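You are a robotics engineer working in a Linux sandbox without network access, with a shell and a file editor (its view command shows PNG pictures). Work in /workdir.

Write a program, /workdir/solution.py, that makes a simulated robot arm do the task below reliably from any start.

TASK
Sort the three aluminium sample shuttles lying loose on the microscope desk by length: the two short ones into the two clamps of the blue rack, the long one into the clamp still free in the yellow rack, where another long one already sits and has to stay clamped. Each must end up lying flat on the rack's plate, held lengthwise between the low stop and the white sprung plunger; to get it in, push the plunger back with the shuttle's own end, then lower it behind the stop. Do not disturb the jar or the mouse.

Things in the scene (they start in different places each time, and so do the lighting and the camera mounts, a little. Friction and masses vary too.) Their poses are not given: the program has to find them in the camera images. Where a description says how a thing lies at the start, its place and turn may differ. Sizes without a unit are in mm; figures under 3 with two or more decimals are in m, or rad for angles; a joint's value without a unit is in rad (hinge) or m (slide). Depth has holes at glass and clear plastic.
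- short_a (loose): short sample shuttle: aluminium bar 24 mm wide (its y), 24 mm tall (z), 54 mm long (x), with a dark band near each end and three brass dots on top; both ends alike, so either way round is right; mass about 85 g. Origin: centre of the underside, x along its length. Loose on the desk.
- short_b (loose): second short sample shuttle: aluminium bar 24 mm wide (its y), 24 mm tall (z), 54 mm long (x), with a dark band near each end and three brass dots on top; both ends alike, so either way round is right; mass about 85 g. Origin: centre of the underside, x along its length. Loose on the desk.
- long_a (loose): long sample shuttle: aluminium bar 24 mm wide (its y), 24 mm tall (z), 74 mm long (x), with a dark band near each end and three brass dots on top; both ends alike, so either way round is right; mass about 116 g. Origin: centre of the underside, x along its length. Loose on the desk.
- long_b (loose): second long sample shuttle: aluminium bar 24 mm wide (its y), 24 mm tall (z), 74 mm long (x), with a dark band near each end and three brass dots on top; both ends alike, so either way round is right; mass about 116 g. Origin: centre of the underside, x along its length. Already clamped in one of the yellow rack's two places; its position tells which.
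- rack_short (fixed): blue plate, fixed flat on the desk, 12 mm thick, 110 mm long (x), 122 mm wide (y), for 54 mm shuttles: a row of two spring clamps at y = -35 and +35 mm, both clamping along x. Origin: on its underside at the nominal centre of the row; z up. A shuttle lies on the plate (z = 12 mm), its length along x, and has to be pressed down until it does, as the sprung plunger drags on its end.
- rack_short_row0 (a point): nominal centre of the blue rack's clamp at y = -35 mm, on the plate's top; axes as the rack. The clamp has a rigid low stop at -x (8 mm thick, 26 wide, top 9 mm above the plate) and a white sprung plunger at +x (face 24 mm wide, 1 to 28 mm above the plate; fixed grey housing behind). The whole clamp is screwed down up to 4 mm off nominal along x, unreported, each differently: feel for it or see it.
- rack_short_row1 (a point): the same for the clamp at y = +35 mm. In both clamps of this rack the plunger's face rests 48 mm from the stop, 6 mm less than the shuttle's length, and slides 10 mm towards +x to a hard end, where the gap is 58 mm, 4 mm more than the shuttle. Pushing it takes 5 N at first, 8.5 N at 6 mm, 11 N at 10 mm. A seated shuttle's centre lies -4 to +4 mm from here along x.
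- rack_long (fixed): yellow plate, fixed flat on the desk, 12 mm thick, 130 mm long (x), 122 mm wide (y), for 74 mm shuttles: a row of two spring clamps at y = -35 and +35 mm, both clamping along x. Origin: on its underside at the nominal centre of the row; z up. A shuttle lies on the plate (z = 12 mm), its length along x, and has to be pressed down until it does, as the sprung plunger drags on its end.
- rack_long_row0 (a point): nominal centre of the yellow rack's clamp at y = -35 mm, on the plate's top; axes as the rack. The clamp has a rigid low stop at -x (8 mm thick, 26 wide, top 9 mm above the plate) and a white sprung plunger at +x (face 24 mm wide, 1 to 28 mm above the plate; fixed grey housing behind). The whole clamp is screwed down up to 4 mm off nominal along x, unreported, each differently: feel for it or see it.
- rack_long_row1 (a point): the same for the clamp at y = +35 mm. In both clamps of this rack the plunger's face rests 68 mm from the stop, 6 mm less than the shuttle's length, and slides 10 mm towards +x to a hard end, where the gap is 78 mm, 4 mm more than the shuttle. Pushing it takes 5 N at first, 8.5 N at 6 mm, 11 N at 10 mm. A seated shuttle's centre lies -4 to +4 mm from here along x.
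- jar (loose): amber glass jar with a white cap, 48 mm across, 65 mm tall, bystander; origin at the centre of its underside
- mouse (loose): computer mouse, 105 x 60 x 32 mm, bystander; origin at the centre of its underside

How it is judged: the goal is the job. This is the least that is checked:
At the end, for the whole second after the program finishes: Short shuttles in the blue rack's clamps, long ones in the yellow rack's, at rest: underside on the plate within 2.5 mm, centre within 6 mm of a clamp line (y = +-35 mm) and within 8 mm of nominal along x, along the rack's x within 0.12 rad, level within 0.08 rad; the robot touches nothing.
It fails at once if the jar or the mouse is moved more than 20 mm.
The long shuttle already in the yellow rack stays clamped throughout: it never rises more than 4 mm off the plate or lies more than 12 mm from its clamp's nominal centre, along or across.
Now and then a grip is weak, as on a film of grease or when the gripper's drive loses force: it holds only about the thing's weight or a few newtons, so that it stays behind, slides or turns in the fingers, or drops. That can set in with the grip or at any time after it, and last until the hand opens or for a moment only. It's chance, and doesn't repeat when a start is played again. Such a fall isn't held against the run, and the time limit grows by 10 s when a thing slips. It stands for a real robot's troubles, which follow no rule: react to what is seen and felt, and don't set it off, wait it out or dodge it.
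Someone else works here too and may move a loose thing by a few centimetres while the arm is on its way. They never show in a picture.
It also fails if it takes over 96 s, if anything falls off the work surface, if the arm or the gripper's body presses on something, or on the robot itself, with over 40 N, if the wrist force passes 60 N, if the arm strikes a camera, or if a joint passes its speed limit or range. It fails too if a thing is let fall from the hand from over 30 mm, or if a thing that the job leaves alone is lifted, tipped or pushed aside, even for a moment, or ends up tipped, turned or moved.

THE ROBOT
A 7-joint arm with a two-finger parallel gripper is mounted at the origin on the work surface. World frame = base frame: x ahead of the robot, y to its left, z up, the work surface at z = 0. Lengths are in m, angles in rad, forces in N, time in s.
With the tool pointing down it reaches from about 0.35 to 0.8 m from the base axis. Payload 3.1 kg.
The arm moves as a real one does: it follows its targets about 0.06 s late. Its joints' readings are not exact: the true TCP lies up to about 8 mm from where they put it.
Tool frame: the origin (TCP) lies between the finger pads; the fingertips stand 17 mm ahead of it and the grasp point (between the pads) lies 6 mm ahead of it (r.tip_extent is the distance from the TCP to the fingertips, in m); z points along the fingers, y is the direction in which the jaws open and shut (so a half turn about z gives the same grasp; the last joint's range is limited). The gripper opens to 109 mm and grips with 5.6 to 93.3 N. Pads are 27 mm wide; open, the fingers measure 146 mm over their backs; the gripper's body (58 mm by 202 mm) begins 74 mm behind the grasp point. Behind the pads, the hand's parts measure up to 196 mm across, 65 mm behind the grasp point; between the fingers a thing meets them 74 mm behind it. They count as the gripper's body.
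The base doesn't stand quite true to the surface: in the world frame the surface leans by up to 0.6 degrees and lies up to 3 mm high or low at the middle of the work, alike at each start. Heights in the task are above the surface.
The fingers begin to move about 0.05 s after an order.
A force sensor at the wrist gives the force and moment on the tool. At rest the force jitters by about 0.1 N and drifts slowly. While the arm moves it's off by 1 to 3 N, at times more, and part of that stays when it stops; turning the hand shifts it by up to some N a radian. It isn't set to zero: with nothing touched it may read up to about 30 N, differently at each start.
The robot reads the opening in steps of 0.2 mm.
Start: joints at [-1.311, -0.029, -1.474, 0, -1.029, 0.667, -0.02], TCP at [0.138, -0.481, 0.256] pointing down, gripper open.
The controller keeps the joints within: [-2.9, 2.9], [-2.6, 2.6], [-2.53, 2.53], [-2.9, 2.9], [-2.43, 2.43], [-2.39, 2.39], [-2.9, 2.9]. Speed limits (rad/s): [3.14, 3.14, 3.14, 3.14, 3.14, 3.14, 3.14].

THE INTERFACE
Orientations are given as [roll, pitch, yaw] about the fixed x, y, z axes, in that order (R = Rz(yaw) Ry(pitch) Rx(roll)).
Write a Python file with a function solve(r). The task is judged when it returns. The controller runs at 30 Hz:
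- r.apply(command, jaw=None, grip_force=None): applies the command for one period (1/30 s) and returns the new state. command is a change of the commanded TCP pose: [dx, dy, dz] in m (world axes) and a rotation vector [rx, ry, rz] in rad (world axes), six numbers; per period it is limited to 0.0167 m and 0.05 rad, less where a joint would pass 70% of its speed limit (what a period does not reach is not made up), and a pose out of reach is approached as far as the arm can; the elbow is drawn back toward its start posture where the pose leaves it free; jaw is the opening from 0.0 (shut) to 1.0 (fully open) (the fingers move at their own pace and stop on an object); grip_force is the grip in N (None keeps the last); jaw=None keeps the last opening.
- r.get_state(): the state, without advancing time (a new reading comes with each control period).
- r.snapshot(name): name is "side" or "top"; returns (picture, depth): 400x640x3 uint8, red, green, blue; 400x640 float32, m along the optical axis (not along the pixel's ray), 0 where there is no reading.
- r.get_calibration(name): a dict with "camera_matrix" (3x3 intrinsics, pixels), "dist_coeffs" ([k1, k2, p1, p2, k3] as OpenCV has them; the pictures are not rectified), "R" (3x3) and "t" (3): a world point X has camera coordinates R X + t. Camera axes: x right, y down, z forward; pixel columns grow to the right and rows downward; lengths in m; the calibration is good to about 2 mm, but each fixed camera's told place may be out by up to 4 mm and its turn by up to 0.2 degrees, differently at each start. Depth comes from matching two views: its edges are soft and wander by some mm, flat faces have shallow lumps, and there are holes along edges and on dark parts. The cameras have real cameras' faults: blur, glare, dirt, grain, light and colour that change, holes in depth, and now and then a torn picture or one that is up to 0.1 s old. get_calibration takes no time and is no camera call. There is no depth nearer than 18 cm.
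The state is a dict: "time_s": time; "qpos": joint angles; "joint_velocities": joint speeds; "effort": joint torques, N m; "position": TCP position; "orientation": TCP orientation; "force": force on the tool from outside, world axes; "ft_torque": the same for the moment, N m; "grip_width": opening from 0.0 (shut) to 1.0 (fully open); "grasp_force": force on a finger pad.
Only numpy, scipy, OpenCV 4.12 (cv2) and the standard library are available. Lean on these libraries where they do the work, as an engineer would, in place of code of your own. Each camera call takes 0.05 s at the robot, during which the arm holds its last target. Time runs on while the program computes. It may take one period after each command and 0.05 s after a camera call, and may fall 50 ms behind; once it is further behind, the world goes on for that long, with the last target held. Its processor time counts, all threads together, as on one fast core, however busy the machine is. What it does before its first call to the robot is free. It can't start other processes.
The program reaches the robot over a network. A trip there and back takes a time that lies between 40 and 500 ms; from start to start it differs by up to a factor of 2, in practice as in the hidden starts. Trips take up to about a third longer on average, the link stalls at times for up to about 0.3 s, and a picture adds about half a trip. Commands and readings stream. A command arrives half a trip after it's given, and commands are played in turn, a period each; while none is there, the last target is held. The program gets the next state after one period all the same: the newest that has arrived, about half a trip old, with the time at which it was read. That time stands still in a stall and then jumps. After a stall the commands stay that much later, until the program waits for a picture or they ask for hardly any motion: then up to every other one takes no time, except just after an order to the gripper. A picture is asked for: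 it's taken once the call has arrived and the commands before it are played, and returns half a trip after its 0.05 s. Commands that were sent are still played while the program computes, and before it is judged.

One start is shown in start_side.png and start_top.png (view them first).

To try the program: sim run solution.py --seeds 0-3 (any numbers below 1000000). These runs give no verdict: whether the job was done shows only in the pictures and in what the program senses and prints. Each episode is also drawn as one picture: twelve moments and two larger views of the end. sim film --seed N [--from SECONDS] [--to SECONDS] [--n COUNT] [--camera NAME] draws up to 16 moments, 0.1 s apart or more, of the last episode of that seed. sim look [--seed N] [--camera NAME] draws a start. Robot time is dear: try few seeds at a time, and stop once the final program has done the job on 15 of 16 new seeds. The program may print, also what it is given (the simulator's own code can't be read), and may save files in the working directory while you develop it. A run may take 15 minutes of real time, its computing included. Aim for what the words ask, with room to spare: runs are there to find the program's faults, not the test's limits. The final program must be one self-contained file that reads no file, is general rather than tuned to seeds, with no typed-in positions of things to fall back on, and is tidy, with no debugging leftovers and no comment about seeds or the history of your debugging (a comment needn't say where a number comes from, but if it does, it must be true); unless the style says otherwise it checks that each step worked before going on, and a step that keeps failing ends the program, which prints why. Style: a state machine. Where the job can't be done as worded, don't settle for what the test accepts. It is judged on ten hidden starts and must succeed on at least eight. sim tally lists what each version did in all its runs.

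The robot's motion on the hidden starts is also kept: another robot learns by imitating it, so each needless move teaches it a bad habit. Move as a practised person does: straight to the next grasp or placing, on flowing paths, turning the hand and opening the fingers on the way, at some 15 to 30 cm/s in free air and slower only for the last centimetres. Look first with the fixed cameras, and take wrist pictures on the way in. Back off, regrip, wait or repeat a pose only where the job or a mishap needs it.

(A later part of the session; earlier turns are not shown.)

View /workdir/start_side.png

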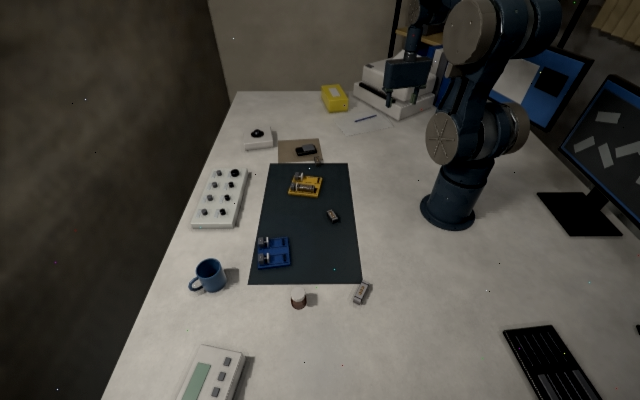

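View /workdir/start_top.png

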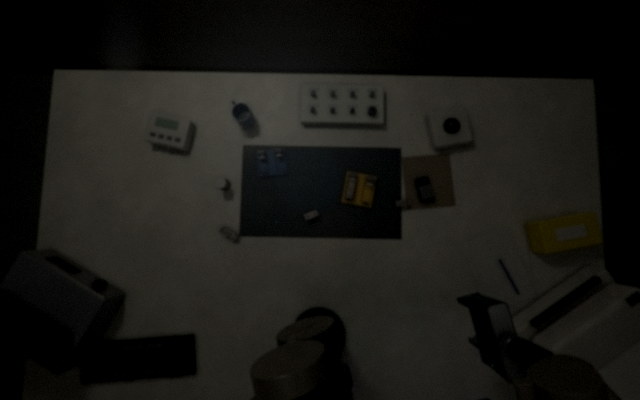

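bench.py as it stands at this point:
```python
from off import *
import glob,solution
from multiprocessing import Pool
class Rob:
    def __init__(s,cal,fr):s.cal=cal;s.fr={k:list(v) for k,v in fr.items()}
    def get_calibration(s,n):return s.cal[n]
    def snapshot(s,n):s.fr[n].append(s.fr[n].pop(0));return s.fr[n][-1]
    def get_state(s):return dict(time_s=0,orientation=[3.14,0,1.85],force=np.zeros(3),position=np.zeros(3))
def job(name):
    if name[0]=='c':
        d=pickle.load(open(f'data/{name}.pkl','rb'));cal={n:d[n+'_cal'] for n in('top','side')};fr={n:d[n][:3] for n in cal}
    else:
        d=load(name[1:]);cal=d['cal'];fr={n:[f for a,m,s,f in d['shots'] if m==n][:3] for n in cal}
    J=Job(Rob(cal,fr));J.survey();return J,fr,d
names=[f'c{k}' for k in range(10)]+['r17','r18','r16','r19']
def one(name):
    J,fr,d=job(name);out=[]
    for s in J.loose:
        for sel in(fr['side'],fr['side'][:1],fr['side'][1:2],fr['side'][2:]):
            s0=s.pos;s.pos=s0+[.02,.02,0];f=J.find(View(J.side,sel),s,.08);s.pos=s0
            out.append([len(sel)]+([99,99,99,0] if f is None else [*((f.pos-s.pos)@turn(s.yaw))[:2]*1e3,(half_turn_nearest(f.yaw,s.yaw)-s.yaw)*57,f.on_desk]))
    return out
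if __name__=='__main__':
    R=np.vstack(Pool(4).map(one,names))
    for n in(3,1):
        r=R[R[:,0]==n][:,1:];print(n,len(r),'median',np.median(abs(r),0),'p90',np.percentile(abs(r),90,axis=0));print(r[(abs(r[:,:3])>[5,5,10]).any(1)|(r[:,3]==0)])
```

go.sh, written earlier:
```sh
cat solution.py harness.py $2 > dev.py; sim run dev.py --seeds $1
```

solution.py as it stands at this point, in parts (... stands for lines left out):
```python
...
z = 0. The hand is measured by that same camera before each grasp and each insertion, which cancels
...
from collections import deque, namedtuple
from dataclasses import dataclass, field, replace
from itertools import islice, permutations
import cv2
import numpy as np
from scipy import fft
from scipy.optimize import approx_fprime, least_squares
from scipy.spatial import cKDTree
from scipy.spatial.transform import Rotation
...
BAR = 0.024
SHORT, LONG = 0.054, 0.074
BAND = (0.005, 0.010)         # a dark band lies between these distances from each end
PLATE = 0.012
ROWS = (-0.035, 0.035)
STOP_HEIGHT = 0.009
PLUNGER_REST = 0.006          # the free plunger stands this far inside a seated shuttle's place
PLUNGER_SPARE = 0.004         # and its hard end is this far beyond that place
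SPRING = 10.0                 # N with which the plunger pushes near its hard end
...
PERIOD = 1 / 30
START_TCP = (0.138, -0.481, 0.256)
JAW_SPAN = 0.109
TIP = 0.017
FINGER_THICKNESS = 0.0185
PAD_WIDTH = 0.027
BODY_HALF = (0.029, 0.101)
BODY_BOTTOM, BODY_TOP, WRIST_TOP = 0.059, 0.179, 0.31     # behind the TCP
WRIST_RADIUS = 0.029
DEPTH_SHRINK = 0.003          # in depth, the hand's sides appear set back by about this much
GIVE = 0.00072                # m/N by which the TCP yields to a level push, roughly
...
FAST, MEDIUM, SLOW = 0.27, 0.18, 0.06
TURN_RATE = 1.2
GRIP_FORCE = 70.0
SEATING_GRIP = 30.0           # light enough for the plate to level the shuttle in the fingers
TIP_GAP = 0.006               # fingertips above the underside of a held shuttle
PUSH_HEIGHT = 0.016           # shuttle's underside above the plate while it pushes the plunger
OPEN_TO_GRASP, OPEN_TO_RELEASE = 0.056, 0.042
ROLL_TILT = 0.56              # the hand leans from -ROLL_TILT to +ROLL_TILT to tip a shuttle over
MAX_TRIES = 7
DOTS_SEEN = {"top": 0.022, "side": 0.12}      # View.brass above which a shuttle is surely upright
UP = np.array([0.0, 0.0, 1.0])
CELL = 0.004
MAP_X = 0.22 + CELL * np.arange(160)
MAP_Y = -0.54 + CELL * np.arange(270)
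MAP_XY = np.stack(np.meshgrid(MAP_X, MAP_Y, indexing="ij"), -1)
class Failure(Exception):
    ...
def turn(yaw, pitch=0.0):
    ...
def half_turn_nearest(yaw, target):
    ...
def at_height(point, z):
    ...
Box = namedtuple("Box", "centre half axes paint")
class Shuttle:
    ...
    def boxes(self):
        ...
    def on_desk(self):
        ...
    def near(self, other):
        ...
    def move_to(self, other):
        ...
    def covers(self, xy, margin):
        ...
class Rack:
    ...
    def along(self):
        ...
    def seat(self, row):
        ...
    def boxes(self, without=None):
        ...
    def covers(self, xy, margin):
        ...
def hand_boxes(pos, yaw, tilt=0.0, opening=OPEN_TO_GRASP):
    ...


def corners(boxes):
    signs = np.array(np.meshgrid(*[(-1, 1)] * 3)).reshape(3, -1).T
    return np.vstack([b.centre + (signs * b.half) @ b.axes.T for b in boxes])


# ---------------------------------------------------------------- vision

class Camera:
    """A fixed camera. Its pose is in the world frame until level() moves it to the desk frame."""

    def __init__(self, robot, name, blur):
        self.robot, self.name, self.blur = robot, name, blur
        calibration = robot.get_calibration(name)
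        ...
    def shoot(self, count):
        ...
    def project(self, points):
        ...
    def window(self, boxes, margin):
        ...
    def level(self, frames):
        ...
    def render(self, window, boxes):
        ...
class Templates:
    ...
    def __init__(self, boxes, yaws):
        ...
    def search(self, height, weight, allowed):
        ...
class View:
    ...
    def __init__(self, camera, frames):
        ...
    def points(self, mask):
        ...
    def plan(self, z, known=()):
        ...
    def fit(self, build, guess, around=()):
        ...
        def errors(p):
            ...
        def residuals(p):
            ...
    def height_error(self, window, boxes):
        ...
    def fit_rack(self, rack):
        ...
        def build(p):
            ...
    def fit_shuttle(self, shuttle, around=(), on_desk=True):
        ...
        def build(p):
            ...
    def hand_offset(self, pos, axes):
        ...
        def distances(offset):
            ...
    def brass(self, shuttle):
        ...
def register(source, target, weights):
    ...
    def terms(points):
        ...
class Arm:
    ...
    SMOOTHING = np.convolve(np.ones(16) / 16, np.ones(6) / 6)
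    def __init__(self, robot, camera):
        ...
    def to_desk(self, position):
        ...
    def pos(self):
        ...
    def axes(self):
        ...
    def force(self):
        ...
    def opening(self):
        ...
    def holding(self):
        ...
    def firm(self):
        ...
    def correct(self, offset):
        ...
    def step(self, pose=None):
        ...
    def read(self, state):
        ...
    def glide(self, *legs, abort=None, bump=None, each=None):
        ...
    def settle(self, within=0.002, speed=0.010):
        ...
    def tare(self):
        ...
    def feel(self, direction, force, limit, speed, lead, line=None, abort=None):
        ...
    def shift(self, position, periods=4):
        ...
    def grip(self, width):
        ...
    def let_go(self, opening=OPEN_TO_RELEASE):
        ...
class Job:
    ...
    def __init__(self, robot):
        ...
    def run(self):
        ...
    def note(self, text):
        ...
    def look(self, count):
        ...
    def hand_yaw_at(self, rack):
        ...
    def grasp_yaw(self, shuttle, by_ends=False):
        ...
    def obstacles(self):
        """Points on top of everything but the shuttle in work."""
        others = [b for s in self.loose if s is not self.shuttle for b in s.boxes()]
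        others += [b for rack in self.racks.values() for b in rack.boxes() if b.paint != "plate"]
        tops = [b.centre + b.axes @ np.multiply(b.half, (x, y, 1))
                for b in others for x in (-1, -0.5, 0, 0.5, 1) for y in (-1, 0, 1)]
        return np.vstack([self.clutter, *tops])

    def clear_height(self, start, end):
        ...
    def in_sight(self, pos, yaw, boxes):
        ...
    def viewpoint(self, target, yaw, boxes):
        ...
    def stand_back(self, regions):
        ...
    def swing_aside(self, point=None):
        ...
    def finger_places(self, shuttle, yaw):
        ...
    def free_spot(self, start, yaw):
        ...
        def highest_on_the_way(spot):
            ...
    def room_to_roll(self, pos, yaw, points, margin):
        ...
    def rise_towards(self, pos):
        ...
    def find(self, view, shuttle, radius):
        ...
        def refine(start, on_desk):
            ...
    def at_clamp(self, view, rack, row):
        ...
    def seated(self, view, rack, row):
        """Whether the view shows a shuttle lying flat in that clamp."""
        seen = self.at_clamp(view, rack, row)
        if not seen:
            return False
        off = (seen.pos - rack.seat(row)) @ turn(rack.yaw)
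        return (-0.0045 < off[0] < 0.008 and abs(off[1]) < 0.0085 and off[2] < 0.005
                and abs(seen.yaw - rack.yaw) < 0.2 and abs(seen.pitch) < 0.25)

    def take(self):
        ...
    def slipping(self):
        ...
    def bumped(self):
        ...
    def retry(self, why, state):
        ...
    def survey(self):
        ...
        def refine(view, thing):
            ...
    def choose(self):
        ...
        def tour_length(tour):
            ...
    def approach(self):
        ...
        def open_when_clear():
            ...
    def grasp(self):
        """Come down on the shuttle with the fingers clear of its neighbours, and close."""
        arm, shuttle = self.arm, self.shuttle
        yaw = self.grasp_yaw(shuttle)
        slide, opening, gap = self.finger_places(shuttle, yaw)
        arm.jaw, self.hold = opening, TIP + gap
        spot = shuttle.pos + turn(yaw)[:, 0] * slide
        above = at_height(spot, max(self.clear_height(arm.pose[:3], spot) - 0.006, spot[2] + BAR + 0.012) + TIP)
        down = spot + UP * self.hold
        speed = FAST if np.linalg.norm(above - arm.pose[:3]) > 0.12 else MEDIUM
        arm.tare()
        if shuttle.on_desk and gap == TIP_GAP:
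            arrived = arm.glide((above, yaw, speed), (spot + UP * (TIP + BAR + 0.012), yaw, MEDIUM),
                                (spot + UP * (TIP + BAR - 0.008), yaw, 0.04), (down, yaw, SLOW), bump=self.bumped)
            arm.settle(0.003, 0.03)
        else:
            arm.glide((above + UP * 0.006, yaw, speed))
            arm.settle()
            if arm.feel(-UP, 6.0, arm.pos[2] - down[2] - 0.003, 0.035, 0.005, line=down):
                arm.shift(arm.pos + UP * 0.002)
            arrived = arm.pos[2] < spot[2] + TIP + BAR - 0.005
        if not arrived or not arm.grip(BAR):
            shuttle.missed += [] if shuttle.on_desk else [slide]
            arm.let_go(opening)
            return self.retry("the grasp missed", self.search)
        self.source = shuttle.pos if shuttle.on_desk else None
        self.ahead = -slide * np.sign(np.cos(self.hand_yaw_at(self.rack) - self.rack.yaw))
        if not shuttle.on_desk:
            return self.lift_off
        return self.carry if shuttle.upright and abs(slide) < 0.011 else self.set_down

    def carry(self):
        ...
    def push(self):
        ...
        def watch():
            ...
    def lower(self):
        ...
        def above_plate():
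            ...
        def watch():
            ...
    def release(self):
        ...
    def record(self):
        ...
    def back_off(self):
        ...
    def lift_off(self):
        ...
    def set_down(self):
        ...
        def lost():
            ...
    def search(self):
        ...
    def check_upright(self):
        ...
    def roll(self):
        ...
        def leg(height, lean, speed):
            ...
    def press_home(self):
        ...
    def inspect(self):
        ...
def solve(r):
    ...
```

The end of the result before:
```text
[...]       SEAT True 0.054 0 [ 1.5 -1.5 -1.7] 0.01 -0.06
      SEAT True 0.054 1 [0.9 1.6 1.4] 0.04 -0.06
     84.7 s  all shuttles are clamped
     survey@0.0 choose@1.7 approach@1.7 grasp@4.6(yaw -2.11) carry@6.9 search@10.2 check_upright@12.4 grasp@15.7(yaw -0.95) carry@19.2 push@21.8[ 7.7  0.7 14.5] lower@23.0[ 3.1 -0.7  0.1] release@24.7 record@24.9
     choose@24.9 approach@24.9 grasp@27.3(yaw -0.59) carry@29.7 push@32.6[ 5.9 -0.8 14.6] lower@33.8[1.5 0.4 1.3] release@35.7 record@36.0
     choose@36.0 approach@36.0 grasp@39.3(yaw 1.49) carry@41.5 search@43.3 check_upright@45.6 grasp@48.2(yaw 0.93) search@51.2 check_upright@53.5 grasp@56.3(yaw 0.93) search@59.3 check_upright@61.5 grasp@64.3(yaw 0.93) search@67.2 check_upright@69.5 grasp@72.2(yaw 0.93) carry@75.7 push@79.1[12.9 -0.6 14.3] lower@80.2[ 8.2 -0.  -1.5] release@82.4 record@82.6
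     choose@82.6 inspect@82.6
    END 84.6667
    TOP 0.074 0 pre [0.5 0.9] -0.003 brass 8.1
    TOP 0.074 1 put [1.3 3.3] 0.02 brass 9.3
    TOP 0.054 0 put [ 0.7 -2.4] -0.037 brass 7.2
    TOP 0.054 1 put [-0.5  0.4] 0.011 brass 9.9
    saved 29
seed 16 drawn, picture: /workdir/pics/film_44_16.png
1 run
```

```bash
cd /workdir && cat lg.py; python3 lg.py 29 49.5 52 2; python3 lg.py 29 74 76.2 2
```

```bash
cd /workdir && sim film --seed 16 --from 49.5 --to 52.5 --n 12
```

```text
import pickle,sys,numpy as np
np.set_printoptions(suppress=True,linewidth=200,precision=1)
from off import load
d=load(sys.argv[1]);t0,t1=map(float,sys.argv[2:4]);n=int(sys.argv[4]) if len(sys.argv)>4 else 1
print(d['racks'])
for name,s,pose,off,zero,pos in d['log'][::n]:
    if t0<=s['time_s']<=t1:print(f"{name:8s}{s['time_s']:.2f}",pos*1e3,(pose[:3]-pos)*1e3,s['force']-zero,round(s['grip_width']*109,1),round(s['grasp_force']),off*1e3)
[(0.074, array([0.6, 0.2, 0. ]), np.float64(0.1396041400368547), (np.float64(-0.002816223349327405), np.float64(-0.0014131435505495412))), (0.054, array([ 0.6, -0.2,  0. ]), np.float64(-0.038373090161331794), (np.float64(0.0019935293937876236), np.float64(0.0028416088952147294)))]
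grasp   49.52 [492.1  52.1 115.5] [ 7.6 34.4 -6.9] [-0.1  1.  -0.3] 48.0 0 [ 0.2  0.9 -0.1]
grasp   49.58 [495.6  69.6 111.6] [ 7.3 34.2 -6.8] [0.7 1.3 0.1] 48.0 0 [ 0.2  0.9 -0.1]
grasp   49.65 [498.8  86.9 107.9] [ 7.4 34.2 -6.7] [-0.7  0.9 -0.4] 48.0 0 [ 0.2  0.9 -0.1]
grasp   49.71 [501.5 102.1 104.6] [ 8.  36.3 -7.1] [ 0.   1.8 -0.6] 48.0 0 [ 0.2  0.9 -0.1]
grasp   49.78 [505.1 121.5 100.3] [ 7.7 34.2 -6.5] [-0.2  1.2 -0.6] 48.0 0 [ 0.2  0.9 -0.1]
grasp   49.85 [508.2 138.8  96.5] [ 7.8 34.2 -6.3] [0.1 0.8 0.1] 48.0 0 [ 0.2  0.9 -0.1]
grasp   49.92 [511.3 156.1  92.7] [ 8.  34.2 -6.2] [0.3 1.1 0.4] 48.0 0 [ 0.2  0.9 -0.1]
grasp   49.98 [514.4 173.4  88.8] [ 8.  33.9 -6.2] [ 0.4  1.1 -0.6] 48.0 0 [ 0.2  0.9 -0.1]
grasp   50.05 [517.6 190.6  85. ] [ 7.9 32.5 -6.5] [0.3 0.9 0.5] 48.0 0 [ 0.2  0.9 -0.1]
grasp   50.12 [520.7 207.7  81.1] [ 7.4 29.5 -7.1] [-0.5  1.4 -0. ] 48.0 0 [ 0.2  0.9 -0.1]
grasp   50.14 [521.9 214.   79.6] [  8.4  35.1 -10.3] [ 0.1  1.7 -0.4] 48.0 0 [ 0.2  0.9 -0.1]
grasp   50.25 [526.5 238.7  72.1] [ 5.7 20.2 -7.5] [ 0.7  3.1 -0.2] 48.0 0 [ 0.2  0.9 -0.1]
grasp   50.32 [525.5 244.8  68.1] [ 8.1 21.6 -7.9] [-3.4 -1.1 -0.7] 48.0 0 [ 0.2  0.9 -0.1]
grasp   50.38 [529.3 252.7  65.4] [ 5.3 19.1 -9.6] [ 1.5 -1.5  1.3] 48.0 0 [ 0.2  0.9 -0.1]
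grasp   50.45 [532.3 264.   61.3] [ 2.9 11.1 -9.8] [1.1 2.2 0.8] 48.0 0 [ 0.2  0.9 -0.1]
grasp   50.52 [532.9 269.9  56.1] [ 2.6  6.6 -8.6] [0.1 1.7 0.1] 48.0 0 [ 0.2  0.9 -0.1]
grasp   50.58 [532.9 274.1  51.3] [ 2.7  2.8 -7.2] [ 0.5  2.1 -0.2] 48.0 0 [ 0.2  0.9 -0.1]
grasp   50.64 [533.2 275.9  47.9] [ 2.3  1.  -7. ] [ 0.4  1.9 -0.4] 48.0 0 [ 0.2  0.9 -0.1]
grasp   50.72 [534.1 276.5  44.3] [ 1.5  0.3 -6.4] [ 0.4  1.1 -0.1] 48.0 0 [ 0.2  0.9 -0.1]
grasp   50.78 [535.2 276.9  42. ] [ 0.4 -0.1 -7. ] [ 0.1  0.9 -0. ] 48.0 0 [ 0.2  0.9 -0.1]
grasp   50.84 [536.1 277.6  40.4] [-0.5 -0.7 -8. ] [0.1 1.2 0.4] 48.0 0 [ 0.2  0.9 -0.1]
grasp   50.92 [536.4 277.7  37.5] [-0.8 -0.8 -7.5] [0.1 0.9 0.3] 48.0 0 [ 0.2  0.9 -0.1]
grasp   50.98 [536.1 277.6  34.7] [-0.5 -0.7 -6.8] [0.3 0.8 0.2] 48.0 0 [ 0.2  0.9 -0.1]
grasp   51.04 [535.6 277.5  31.5] [-0.  -0.6 -5.4] [ 0.   1.3 -0.3] 48.0 0 [ 0.2  0.9 -0.1]
grasp   51.12 [535.3 277.3  28.5] [ 0.2 -0.4 -3.8] [-0.4  1.4  9.3] 48.0 5 [ 0.2  0.9 -0.1]
grasp   51.17 [535.6 277.4  28.6] [-0.1 -0.1  1.7] [-3.6  0.3  9.3] 48.0 4 [ 0.2  0.9 -0.1]
search  51.24 [535.6 277.4  28. ] [-0.2 -0.   2.3] [-5.6  0.3 25.2] 48.0 13 [ 0.2  0.9 -0.1]
search  51.32 [535.7 277.4  27.9] [-0.2 -0.1  3. ] [-6.  -0.1 29.6] 48.0 15 [ 0.2  0.9 -0.1]
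search  51.38 [535.8 277.4  29.3] [-0.3 -0.1  3.1] [-0.5  0.5  0.4] 48.0 0 [ 0.2  0.9 -0.1]
search  51.45 [536.7 277.9  30.1] [-1.2 -0.5  5.1] [1.2 1.2 0.4] 48.0 0 [ 0.2  0.9 -0.1]
search  51.51 [535.8 277.5  30.1] [-0.4 -0.2  9.5] [ 0.7  1.2 -0.1] 48.0 0 [ 0.2  0.9 -0.1]
search  51.58 [534.  276.5  31. ] [ 1.5  0.6 14.3] [ 0.1  0.9 -1.2] 48.0 0 [ 0.2  0.9 -0.1]
search  51.65 [533.7 276.3  35.8] [ 1.7 -0.5 16.6] [ 0.1  0.8 -0.9] 48.0 0 [ 0.2  0.9 -0.1]
search  51.72 [535.  276.8  42.6] [ 0.5 -3.7 18.2] [ 0.1  1.1 -0.2] 48.0 0 [ 0.2  0.9 -0.1]
search  51.78 [535.5 276.8  50.8] [-0.1 -8.3 19.8] [-0.1  1.4 -0.4] 48.0 0 [ 0.2  0.9 -0.1]
search  51.85 [535.4 275.   59.6] [  0.1 -12.8  21.5] [0.3 2.5 0.4] 48.0 0 [ 0.2  0.9 -0.1]
search  51.92 [535.1 270.5  69.3] [  0.3 -16.4  22.6] [-0.   2.2  0.2] 48.0 0 [ 0.2  0.9 -0.1]
search  51.98 [535.5 264.1  80.4] [ -0.  -19.4  21.9] [-0.5  1.9 -0.8] 48.0 0 [ 0.2  0.9 -0.1]
[(0.074, array([0.6, 0.2, 0. ]), np.float64(0.1396041400368547), (np.float64(-0.002816223349327405), np.float64(-0.0014131435505495412))), (0.054, array([ 0.6, -0.2,  0. ]), np.float64(-0.038373090161331794), (np.float64(0.0019935293937876236), np.float64(0.0028416088952147294)))]
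grasp   74.04 [516.2 183.7  86.4] [ 8.9 38.9 -7.9] [-0.4  0.6 -0. ] 40.0 0 [-0.6  0.7  0. ]
grasp   74.11 [519.3 200.9  82.6] [ 8.4 35.7 -8.6] [-0.   0.9  0.5] 40.0 0 [-0.6  0.7  0. ]
grasp   74.17 [522.1 215.6  79. ] [ 7.9 32.9 -9.8] [-0.4  1.2  0.1] 40.0 0 [-0.6  0.7  0. ]
grasp   74.24 [525.2 233.   74. ] [ 6.6 25.3 -9.3] [ 0.1  1.5 -0.7] 40.0 0 [-0.6  0.7  0. ]
grasp   74.31 [527.5 246.1  68.9] [ 5.8 19.8 -8.8] [-0.1  1.7  0.2] 40.0 0 [-0.6  0.7  0. ]
grasp   74.37 [528.9 255.5  64.3] [ 5.4 15.7 -8.6] [-0.2  1.3 -0.1] 40.0 0 [-0.6  0.7  0. ]
grasp   74.44 [530.4 265.2  58.8] [ 4.5  9.3 -7.3] [-0.9  2.   0.1] 40.0 0 [-0.6  0.7  0. ]
grasp   74.51 [531.5 271.3  54.4] [ 3.6  4.6 -6.9] [-0.5  1.9 -0.4] 40.0 0 [-0.6  0.7  0. ]
grasp   74.57 [532.6 274.7  51.1] [ 2.6  1.5 -7.1] [ 0.7  1.5 -0.4] 40.0 0 [-0.6  0.7  0. ]
grasp   74.64 [533.4 276.4  47.4] [ 1.8 -0.1 -6.5] [-0.1  1.  -0.3] 40.0 0 [-0.6  0.7  0. ]
grasp   74.71 [534.  276.5  44.2] [ 1.2 -0.2 -6.2] [-0.4  0.3 -0.3] 40.0 0 [-0.6  0.7  0. ]
grasp   74.78 [534.9 276.8  41.9] [ 0.3 -0.5 -6.8] [-0.2  0.4 -0.4] 40.0 0 [-0.6  0.7  0. ]
grasp   74.84 [535.7 277.4  39.8] [-0.5 -1.2 -7.4] [0.4 1.3 0.3] 40.0 0 [-0.6  0.7  0. ]
grasp   74.91 [535.8 277.3  37. ] [-0.6 -1.  -7.1] [ 0.3  0.6 -0. ] 40.0 0 [-0.6  0.7  0. ]
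grasp   74.97 [535.5 277.   33.8] [-0.3 -0.7 -6. ] [0.1 1.  0.1] 40.0 0 [-0.6  0.7  0. ]
grasp   75.04 [535.2 276.7  30.7] [ 0.  -0.5 -4.6] [ 0.3  0.8 -0.3] 40.0 0 [-0.6  0.7  0. ]
grasp   75.10 [535.  276.6  28.4] [ 0.2 -0.4 -3.7] [-0.1  1.2  1.6] 40.0 1 [-0.6  0.7  0. ]
grasp   75.17 [535.6 277.4  26.9] [-0.4 -1.1 -3.2] [-0.6  2.2  2.4] 40.0 2 [-0.6  0.7  0. ]
grasp   75.24 [535.8 277.6  25.4] [-0.6 -1.3 -2.2] [-1.4  4.6  3.1] 40.0 2 [-0.6  0.7  0. ]
grasp   75.30 [536.  277.8  24.4] [-0.8 -1.5 -1.4] [-0.6  4.2  3. ] 40.0 2 [-0.6  0.7  0. ]
grasp   75.38 [536.  277.7  23.4] [-0.8 -1.5 -0.4] [-0.6  5.2  3.6] 40.0 2 [-0.6  0.7  0. ]
grasp   75.44 [536.  277.8  23.2] [-0.8 -1.6 -0.2] [-0.1  4.1  2.8] 40.0 2 [-0.6  0.7  0. ]
grasp   75.51 [536.  277.1  22.8] [-0.8 -0.8  0.2] [ 1.6  1.  -0.5] 36.7 0 [-0.6  0.7  0. ]
grasp   75.57 [535.3 275.8  22. ] [-0.1  0.5  1. ] [-0.1 -0.3 -0.7] 27.6 0 [-0.6  0.7  0. ]
grasp   75.64 [535.4 276.   22.1] [-0.2  0.3  0.9] [-0.1  1.2 -0.8] 23.7 69 [-0.6  0.7  0. ]
carry   75.71 [535.2 275.8  21.9] [0.  0.4 1.1] [ 0.2  0.9 -0.8] 23.7 69 [-0.6  0.7  0. ]
carry   75.78 [535.1 275.7  22. ] [0.1 0.6 1.6] [ 0.1  0.8 -0.7] 23.7 69 [-0.6  0.7  0. ]
carry   75.84 [535.  275.7  21.9] [0.2 0.5 3.1] [ 0.2  1.  -0.8] 23.7 69 [-0.6  0.7  0. ]
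carry   75.90 [534.8 275.5  21.9] [0.4 0.7 6. ] [0.  0.8 0.7] 23.7 69 [-0.6  0.7  0. ]
carry   75.97 [534.3 275.3  22.1] [ 1.   0.9 10. ] [ 0.2  0.9 -1.6] 23.7 69 [-0.6  0.7  0. ]
carry   76.04 [533.6 275.   24. ] [ 1.6  1.3 13.8] [-0.2  0.5 -2.3] 23.7 69 [-0.6  0.7  0. ]
carry   76.11 [533.8 275.2  28.6] [ 1.5  0.7 15.9] [-0.6  1.  -2. ] 23.7 69 [-0.6  0.7  0. ]
carry   76.17 [534.8 275.7  35.3] [ 0.8 -1.3 16.7] [-0.4  1.1 -1.5] 23.7 69 [-0.6  0.7  0. ]
```

```text
picture: /workdir/pics/part_3_16.png
```

View /workdir/pics/part_3_16.png

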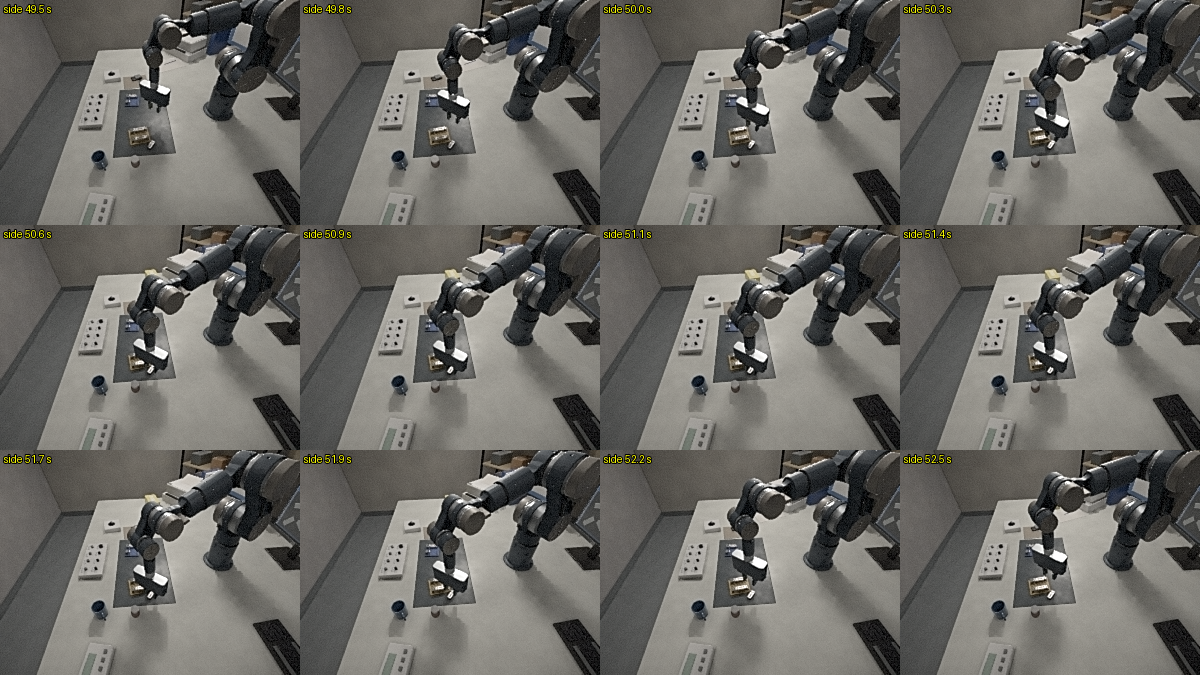

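```bash
cd /workdir && python3 - <<'E'
s=open('solution.py').read()
s=s.replace('''        others = [b for s in self.loose if s is not self.shuttle for b in s.boxes()]
        others += [b for rack in self.racks.values() for b in rack.boxes() if b.paint != "plate"]
        tops = [b.centre + b.axes @ np.multiply(b.half, (x, y, 1))
                for b in others for x in (-1, -0.5, 0, 0.5, 1) for y in (-1, 0, 1)]
        return np.vstack([self.clutter, *tops])
''','''        things = [thing for thing in [*self.loose, *self.racks.values()] if thing is not self.shuttle]
        return np.vstack([self.clutter, *(top_points(box) for thing in things for box in thing.boxes())])
''')
s=s.replace('''# ---------------------------------------------------------------- vision
''','''def top_points(box):
    """A grid over the upper face of a box."""
    x, y = np.meshgrid(*(np.linspace(-half, half, int(half / 0.004) + 2) for half in box.half[:2]))
    return box.centre + np.c_[x.ravel(), y.ravel(), np.full(x.size, box.half[2])] @ box.axes.T


# ---------------------------------------------------------------- vision
''')
a=s.index("        if shuttle.on_desk and gap == TIP_GAP:");b=s.index("        self.ahead = -slide")
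s=s[:a]+'''        if shuttle.on_desk and gap == TIP_GAP:
            touched = not arm.glide(
                (above, yaw, speed), (spot + UP * (TIP + BAR + 0.012), yaw, MEDIUM),
                (spot + UP * (TIP + BAR - 0.008), yaw, 0.04), (down, yaw, SLOW), bump=self.bumped)
        else:
            arm.glide((above + UP * 0.006, yaw, speed))
            arm.settle()
            touched = arm.feel(-UP, 6.0, arm.pos[2] - down[2] - 0.003, 0.035, 0.005, line=down)
            if touched:
                arm.shift(arm.pos + UP * 0.002)
        arm.settle(0.003, 0.03)
        if touched or gap != TIP_GAP:
            self.hold = max(arm.pos[2] - spot[2], TIP)
        self.source = shuttle.pos if shuttle.on_desk else None
        if self.hold > TIP + BAR - 0.006 or not arm.grip(BAR):
            shuttle.missed += [slide] if touched or not shuttle.on_desk else []
            self.hold = TIP + TIP_GAP
            arm.let_go(opening)
            return self.retry("the grasp missed", self.search)
'''+s[b:]
open('solution.py','w').write(s)
E
cat > t21.py <<'E'
from bench import *
np.set_printoptions(precision=4)
J,fr,d=job('r29')
s=[s for s in J.loose if s.length==SHORT][0];J.loose=[s];J.shuttle=s;s.pos=np.array([.532,.272,0]);s.yaw=.93
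print(J.finger_places(s,.93+np.pi))
p=(top_points(J.racks[LONG].boxes()[0])-s.pos)@turn(.93+np.pi);print(p[np.argsort(np.linalg.norm(p[:,:2],axis=1))[:8]])
import time;t=time.time();J.obstacles();print(time.time()-t,len(J.obstacles()))
s.upright=False;t=time.time();print(J.free_spot(s.pos,.93+np.pi),time.time()-t)
E
python3 t21.py
```

```text
(np.float64(0.0), 0.04, 0.014)
[[0.0235 0.0213 0.012 ]
 [0.0181 0.0268 0.012 ]
 [0.0289 0.0159 0.012 ]
 [0.0127 0.0322 0.012 ]
 [0.0073 0.0376 0.012 ]
 [0.0289 0.0267 0.012 ]
 [0.0235 0.0321 0.012 ]
 [0.0343 0.0213 0.012 ]]
0.0019621849060058594 4344
(array([0.484, 0.288]), np.float64(0.021)) 0.01187276840209961
```

```bash
cd /workdir && (echo MODE=1; cat inj2.py) > i.py; bash go.sh 19-20 i.py | grep -v SEAT
```

```text
seed 19: ran (73.53 s, 2.06 s of it while the program computed)
  peaks (forces smoothed over 0.04 s; joint_speed as a share of its limit): {'wrist_N': 24.07, 'joint_speed': 0.48}
  printed:
    MODE 1
    INJECT carry 8.2
      8.6 s  the shuttle slipped
      brass side 0.083 [ 0.643 -0.159  0.   ] 2.53
      brass top 0.044 [ 0.642 -0.159  0.   ] 2.54
     33.2 s  a 54 mm shuttle is clamped
     43.7 s  a 74 mm shuttle is clamped
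    INJECT carry 49.5
     50.4 s  the shuttle slipped
      brass side 0.068 [0.444 0.233 0.   ] 2.26
      brass top 0.078 [0.444 0.234 0.   ] 2.29
     64.8 s  a 54 mm shuttle is clamped
     66.8 s  all shuttles are clamped
     survey@0.0 choose@1.4 approach@1.4 grasp@4.0(yaw 0.43) carry@6.2 set_down@8.6 search@8.9 grasp@11.0(yaw -0.58) lift_off@14.4 set_down@15.3 search@19.0 check_upright@21.1 grasp@24.2(yaw -0.60) carry@27.9 push@30.2[ 5.8 -0.1 14.4] lower@31.4[ 1.2 -0.2  0.4] release@33.0 record@33.2
     choose@33.2 approach@33.2 grasp@35.2(yaw 0.08) carry@37.5 push@40.2[ 5.5 -0.7 14.4] lower@41.5[ 1.1  0.4 -0.4] release@43.5 record@43.7
     choose@43.7 approach@43.7 grasp@46.4(yaw -1.27) carry@48.7 search@50.4 check_upright@52.5 grasp@55.1(yaw -0.85) carry@58.4 push@61.7[ 7.5 -0.3 14.1] lower@62.9[ 2.8  0.1 -1.3] release@64.6 record@64.8
     choose@64.8 inspect@64.8
    END 66.825
    TOP 0.074 1 pre [1.5 2.5] -0.003 brass 5.4
    TOP 0.074 0 put [ 1.5 -1.3] -0.007 brass 3.9
    TOP 0.054 0 put [ 1.1 -0.3] -0.009 brass 7.0
    TOP 0.054 1 put [0.2 0.6] -0.01 brass 7.2
    saved 30
seed 20: ran (77.07 s, 3.16 s of it while the program computed)
  peaks (forces smoothed over 0.04 s; joint_speed as a share of its limit): {'wrist_N': 33.85, 'joint_speed': 0.47}; upsets: ['short_a was moved 26 mm at 8.1 s']
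  printed:
    MODE 1
    INJECT carry 8.7
      9.3 s  the shuttle slipped
      brass side 0.333 [0.615 0.19  0.   ] 0.33
     26.8 s  the shuttle slipped
     38.3 s  a 74 mm shuttle is clamped
     41.3 s  the shuttle has moved
     50.5 s  a 54 mm shuttle is clamped
    INJECT carry 56.6
     57.5 s  the shuttle slipped
      brass side 0.254 [ 0.493 -0.132  0.   ] 2.1
     68.3 s  a 54 mm shuttle is clamped
     70.5 s  all shuttles are clamped
     survey@0.0 choose@1.6 approach@1.6 grasp@3.9(yaw -0.84) carry@6.1 search@9.3 grasp@11.9(yaw 0.34) lift_off@15.9 set_down@16.7 search@20.6 grasp@23.3(yaw 0.33) carry@25.9 search@26.8 grasp@29.1(yaw 0.29) carry@31.7 push@34.4[ 2.7  0.3 14. ] lower@35.7[-1.7 -0.1 -0.3] release@38.1 record@38.3
     choose@38.3 approach@38.3 grasp@41.3(yaw 1.16) carry@43.7 push@47.2[ 3.5  1.2 14.2] lower@48.3[-0.9 -0.7 -1.3] release@50.3 record@50.5
     choose@50.5 approach@50.5 grasp@53.4(yaw -1.33) carry@55.7 search@57.5 grasp@59.5(yaw -1.04) carry@62.1 push@65.0[ 9.1  1.6 14.2] lower@66.3[ 4.9 -1.1  1.4] release@68.1 record@68.3
     choose@68.3 inspect@68.3
    END 70.4917
    TOP 0.074 0 pre [ 1.7 -0.6] 0.005 brass 1.6
    TOP 0.074 1 put [0.1 0.4] -0.016 brass 2.9
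    TOP 0.054 1 put [0.5 0.2] -0.033 brass 10.3
    TOP 0.054 0 put [ 0.2 -2. ] -0.02 brass 10.9
    saved 31
seed 19 drawn, picture: /workdir/pics/film_46_19.png
seed 20 drawn, picture: /workdir/pics/film_46_20.png
2 run
```

```bash
cd /workdir && python3 -m pyflakes solution.py 2>&1 | head; python3 - <<'E'
import ast,re
s=open('solution.py').read();t=ast.parse(s)
names=set()
for n in ast.walk(t):
    if isinstance(n,(ast.FunctionDef,ast.ClassDef)):names.add(n.name)
    if isinstance(n,ast.Name) and isinstance(n.ctx,ast.Store) and n.id.isupper():names.add(n.id)
    if isinstance(n,ast.alias):names.add(n.name)
print([n for n in names if len(re.findall(r'\b'+n+r'\b',s))<2], max(map(len,s.splitlines())))
E
sim run solution.py --seeds 100-103
```

```text
['numpy'] 119
seed 100: ran (37.94 s, 1.27 s of it while the program computed)
  peaks (forces smoothed over 0.04 s; joint_speed as a share of its limit): {'wrist_N': 24.59, 'joint_speed': 0.44}
  printed:
     13.3 s  a 54 mm shuttle is clamped
     23.7 s  a 74 mm shuttle is clamped
     34.4 s  a 54 mm shuttle is clamped
     36.6 s  all shuttles are clamped
seed 101: ran (39.3 s, 1.06 s of it while the program computed)
  peaks (forces smoothed over 0.04 s; joint_speed as a share of its limit): {'wrist_N': 25.38, 'joint_speed': 0.5}
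  printed:
     13.0 s  a 54 mm shuttle is clamped
     24.7 s  a 74 mm shuttle is clamped
     36.0 s  a 54 mm shuttle is clamped
     38.0 s  all shuttles are clamped
seed 102: ran (52.48 s, 1.52 s of it while the program computed)
  peaks (forces smoothed over 0.04 s; joint_speed as a share of its limit): {'wrist_N': 24.7, 'joint_speed': 0.45}; upsets: ['short_a was moved 26 mm at 3.3 s']
  printed:
      5.4 s  the shuttle has moved
     16.1 s  a 54 mm shuttle is clamped
     23.2 s  the shuttle slipped
     37.1 s  a 54 mm shuttle is clamped
     49.2 s  a 74 mm shuttle is clamped
     51.1 s  all shuttles are clamped
seed 103: ran (64.75 s, 1.59 s of it while the program computed)
  peaks (forces smoothed over 0.04 s; joint_speed as a share of its limit): {'wrist_N': 28.61, 'joint_speed': 0.45}; upsets: ['short_a was moved 18 mm at 20.7 s']
  printed:
     13.9 s  a 54 mm shuttle is clamped
     25.6 s  a 74 mm shuttle is clamped
     28.8 s  the shuttle has moved
     37.6 s  a 54 mm shuttle is clamped
     40.1 s  a shuttle does not lie right in its clamp
     61.5 s  a 54 mm shuttle is clamped
     63.4 s  all shuttles are clamped
seed 100 drawn, picture: /workdir/pics/film_50_100.png
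seed 101 drawn, picture: /workdir/pics/film_50_101.png
seed 102 drawn, picture: /workdir/pics/film_50_102.png
seed 103 drawn, picture: /workdir/pics/film_50_103.png
4 run
```

View /workdir/pics/film_50_103.png

```bash
cd /workdir && sim film --seed 103 --from 35 --to 50 --n 16 --camera side; sim film --help | head -20
```

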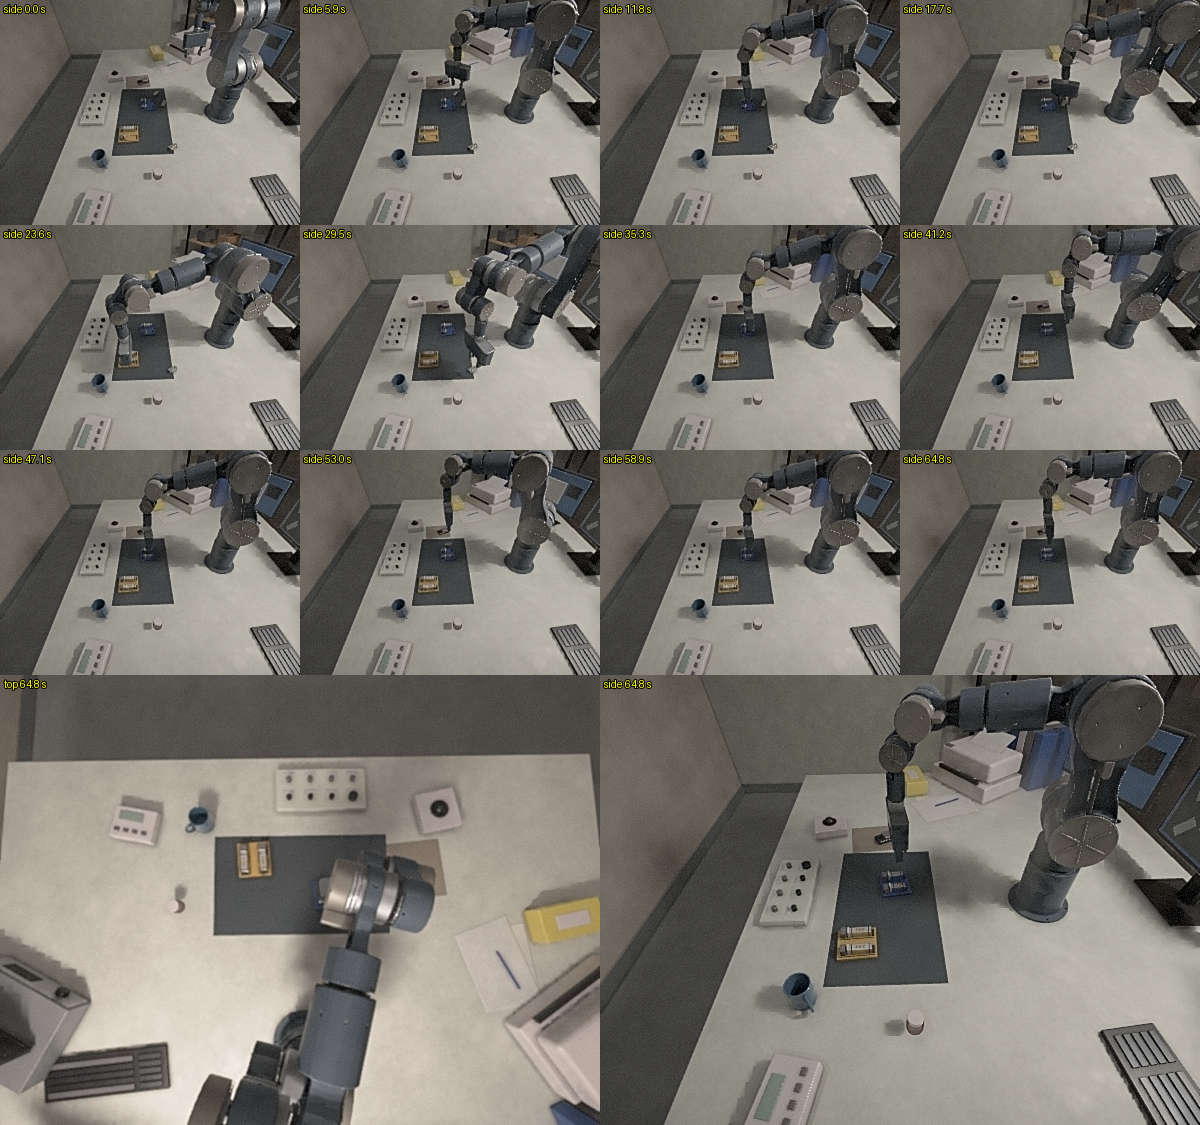

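```text
picture: /workdir/pics/part_4_103.png
usage: sim film [-h] [--seed SEED] [--from START] [--to STOP] [--n N]
                [--camera CAMERA]

options:
  -h, --help       show this help message and exit
  --seed SEED
  --from START
  --to STOP
  --n N
  --camera CAMERA
```

```bash
cd /workdir && bash go.sh 103-103
```

```bash
cd /workdir && sim film --seed 100 --from 37 --to 37.9 --n 1 --camera top; python3 -c "
import cv2,glob
for f in sorted(glob.glob('pics/part_*')):print(f,cv2.imread(f).shape)"
```

```text
seed 103: ran (51.07 s, 2.08 s of it while the program computed)
  peaks (forces smoothed over 0.04 s; joint_speed as a share of its limit): {'wrist_N': 30.05, 'joint_speed': 0.46}; upsets: ['short_a was moved 18 mm at 19.9 s']
  printed:
     13.3 s  a 54 mm shuttle is clamped
     25.1 s  a 74 mm shuttle is clamped
     28.4 s  the shuttle has moved
     31.5 s  the shuttle slipped
     42.6 s  a 54 mm shuttle is clamped
      SEAT True 0.074 1 [-0.5  0.4  1.7] 0.02 -0.05
      SEAT True 0.054 0 [-0.2  2.6  4.8] -0.06 0.03
      SEAT True 0.054 1 [ 0.8 -1.   1.1] 0.05 -0.07
     44.8 s  all shuttles are clamped
     survey@0.0 choose@1.8 approach@1.8 grasp@4.9(yaw 1.02) carry@7.2 push@10.0[ 7.6  1.7 14.3] lower@11.2[ 3.3 -1.3  0.4] release@13.1 record@13.3
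     choose@13.3 approach@13.3 grasp@15.9(yaw 1.23) carry@18.1 push@21.7[ 9.4 -0.4 14.4] lower@23.0[ 5.4  0.4 -1.1] release@24.9 record@25.1
     choose@25.1 approach@25.1 grasp@28.4(yaw 0.48) carry@30.6 search@31.5 grasp@33.7(yaw 0.48) carry@36.1 push@39.5[ 1.8  1.2 14.6] lower@40.6[ 0.5 -0.9  0.8] release@42.4 record@42.6
     choose@42.6 inspect@42.6
    END 44.825
    TOP 0.074 0 pre [-0.6 -1.2] 0.002 brass 7.1
    TOP 0.074 1 put [0.2 1.9] 0.002 brass 5.1
    TOP 0.054 0 put [ 0.1 -0.1] -0.015 brass 10.2
    TOP 0.054 1 put [ 1.4 -1.2] -0.013 brass 8.4
    saved 32
seed 103 drawn, picture: /workdir/pics/film_51_103.png
1 run
```

```text
picture: /workdir/pics/part_5_100.png
pics/part_0_2.png (900, 1200, 3)
pics/part_1_13.png (900, 1200, 3)
pics/part_2_16.png (900, 1200, 3)
pics/part_3_16.png (675, 1200, 3)
pics/part_4_103.png (900, 1200, 3)
pics/part_5_100.png (450, 1200, 3)
```

```bash
cd /workdir && cat > t22.py <<'E'
from bench import *
def one(k):
    try: J,fr,d=job(f'r{k}')
    except Exception as e: return []
    out=[]
    for st in('inspect','park'):
        sh=[f for a,n,s,f in d['shots'] if a==st and n=='side']
        if len(sh)<3: continue
        sh=sh[-3:]
        for q in J.racks.values():
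            pre=set(q.taken);q2=replace(q,taken={0:None,1:None})
            for row in(0,1):
                e=J.at_clamp(View(J.side,sh),q2,row)
                if e is None: out.append([k,q.length*1e3,row,99,99,99,0,0,0]);continue
                s=J.side.eye-q.seat(row);s/=np.linalg.norm(s);o=e.pos-q.seat(row)
                zz=o[2]-s[2]*(o[:2]@s[:2])/(s[:2]@s[:2])
                out.append([k,q.length*1e3,row,*(o@turn(q.yaw)*1e3),zz*1e3,(e.yaw-q.yaw)*100,e.pitch*100])
    return out
if __name__=='__main__':
    R=np.vstack([o for o in Pool(4).map(one,range(0,33)) if o]);np.save('seat.npy',R)
    print(R[R[:,3]==99]);R=R[R[:,3]<99];print(len(R),R[:,3:].mean(0),R[:,3:].std(0),R[:,3:].min(0),R[:,3:].max(0))
    print(R[(R[:,5]>3)|(R[:,6]>4)|(abs(R[:,3])>3.5)|(abs(R[:,4])>5)|(abs(R[:,8])>15)])
    print(np.corrcoef(R[:,3:6].T))
E
python3 t22.py
```

```text
[]
188 [ 0.1  1.2  0.9 -0.2  1.4 -2.2] [1.6 2.2 1.5 2.  4.5 5.1] [ -7.8  -4.9  -3.5  -6.1 -12.1 -16.8] [ 3.9  6.5  6.   4.6 16.8 14.3]
[[  1.   54.    0.    0.2   5.7   2.9  -3.1   4.2  -8.5]
 [  2.   54.    1.    1.3   5.4   2.3  -3.    2.5  -4.9]
 [  2.   54.    1.    1.3   6.5   3.4  -3.    3.6  -5.5]
 [  3.   54.    0.    1.3   6.5   4.1  -1.6  -0.9   2.2]
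 [ 12.   54.    0.    3.9  -0.5  -0.1   1.6  11.1 -16.8]
 [ 13.   74.    0.   -0.4   5.5   1.8  -2.9   1.2  -1.6]
 [ 13.   74.    0.   -0.9   5.5   1.1  -3.6   1.4   1.1]
 [ 14.   74.    0.   -1.9   4.6   3.1  -2.3  -3.6   5.2]
 [ 15.   74.    1.   -6.7  -0.    4.4   3.6  -3.3  12.5]
 [ 15.   74.    1.   -7.8   0.5   6.    4.6  -2.8  14.3]
 [ 17.   74.    0.   -2.4   4.9   3.1  -1.3   7.8  -3.3]
 [ 17.   54.    0.   -1.    3.5   3.8  -0.1   3.1  -2.2]
 [ 17.   54.    0.    0.6   3.    3.1   0.3   4.4  -6.5]
 [ 21.   54.    1.    2.    3.7   2.6  -0.7  16.3 -15.5]
 [ 25.   54.    0.    1.5   1.8   3.1   1.4   1.7  -1.2]
 [ 25.   54.    0.    1.4   2.    3.3   1.4   1.6  -0. ]
 [ 25.   54.    1.    3.5  -1.    0.6   1.4   5.1  -7.4]
 [ 28.   54.    0.    0.6   3.4   3.3   0.5   7.6  -8.8]
 [ 28.   54.    0.    2.8   3.2   3.6   1.6  11.3 -14.7]
 [ 30.   54.    1.   -1.1   2.4   3.8   1.1   0.2  -3.4]
 [ 32.   54.    0.   -0.2   2.5   4.7   2.5  -5.9   2.9]
 [ 32.   54.    0.   -0.8   2.    4.8   3.1  -4.4   1.2]]
[[ 1.  -0.2 -0.3]
 [-0.2  1.   0.5]
 [-0.3  0.5  1. ]]
```

```bash
cd /workdir && python3 - <<'E'
import numpy as np
R=np.load('seat.npy');print(np.sort(R[:,5]-R[:,3])[-8:].round(1))
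s=open('solution.py').read()
s=s.replace('''        off = (seen.pos - rack.seat(row)) @ turn(rack.yaw)
        return (-0.0045 < off[0] < 0.008 and abs(off[1]) < 0.0085 and off[2] < 0.005
                and abs(seen.yaw - rack.yaw) < 0.2 and abs(seen.pitch) < 0.25)
''','''        along, across, up = (seen.pos - rack.seat(row)) @ turn(rack.yaw)
        on_stop = up - along > 0.0085         # there it lies both higher and further back
        return (not on_stop and abs(along) < 0.008 and abs(across) < 0.0085 and up < 0.007
                and abs(seen.yaw - rack.yaw) < 0.22 and abs(seen.pitch) < 0.25)
''')
open('solution.py','w').write(s)
E
sim run solution.py --seeds 104-107
```

```text
[ 5.1  5.1  5.1  5.4  5.5  5.6 11.1 13.8]
seed 104: ran (39.25 s, 0.92 s of it while the program computed)
  peaks (forces smoothed over 0.04 s; joint_speed as a share of its limit): {'wrist_N': 24.94, 'joint_speed': 0.41}
  printed:
     13.4 s  a 54 mm shuttle is clamped
     24.8 s  a 54 mm shuttle is clamped
     35.8 s  a 74 mm shuttle is clamped
     37.9 s  all shuttles are clamped
seed 105: ran (39.58 s, 1.18 s of it while the program computed)
  peaks (forces smoothed over 0.04 s; joint_speed as a share of its limit): {'wrist_N': 28.66, 'joint_speed': 0.19}; upsets: ['short_a was moved 29 mm at 7.7 s']
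  printed:
     13.8 s  a 54 mm shuttle is clamped
     16.3 s  the shuttle has moved
     25.4 s  a 54 mm shuttle is clamped
     36.4 s  a 74 mm shuttle is clamped
     38.2 s  all shuttles are clamped
seed 106: ran (39.53 s, 0.96 s of it while the program computed)
  peaks (forces smoothed over 0.04 s; joint_speed as a share of its limit): {'wrist_N': 25.04, 'joint_speed': 0.3}
  printed:
     14.6 s  a 74 mm shuttle is clamped
     25.6 s  a 54 mm shuttle is clamped
     36.2 s  a 54 mm shuttle is clamped
     38.2 s  all shuttles are clamped
seed 107: ran (38.61 s, 1.02 s of it while the program computed)
  peaks (forces smoothed over 0.04 s; joint_speed as a share of its limit): {'wrist_N': 25.98, 'joint_speed': 0.33}
  printed:
     12.5 s  a 54 mm shuttle is clamped
     23.6 s  a 54 mm shuttle is clamped
     35.3 s  a 74 mm shuttle is clamped
     37.3 s  all shuttles are clamped
seed 104 drawn, picture: /workdir/pics/film_55_104.png
seed 105 drawn, picture: /workdir/pics/film_55_105.png
seed 106 drawn, picture: /workdir/pics/film_55_106.png
seed 107 drawn, picture: /workdir/pics/film_55_107.png
4 run
```

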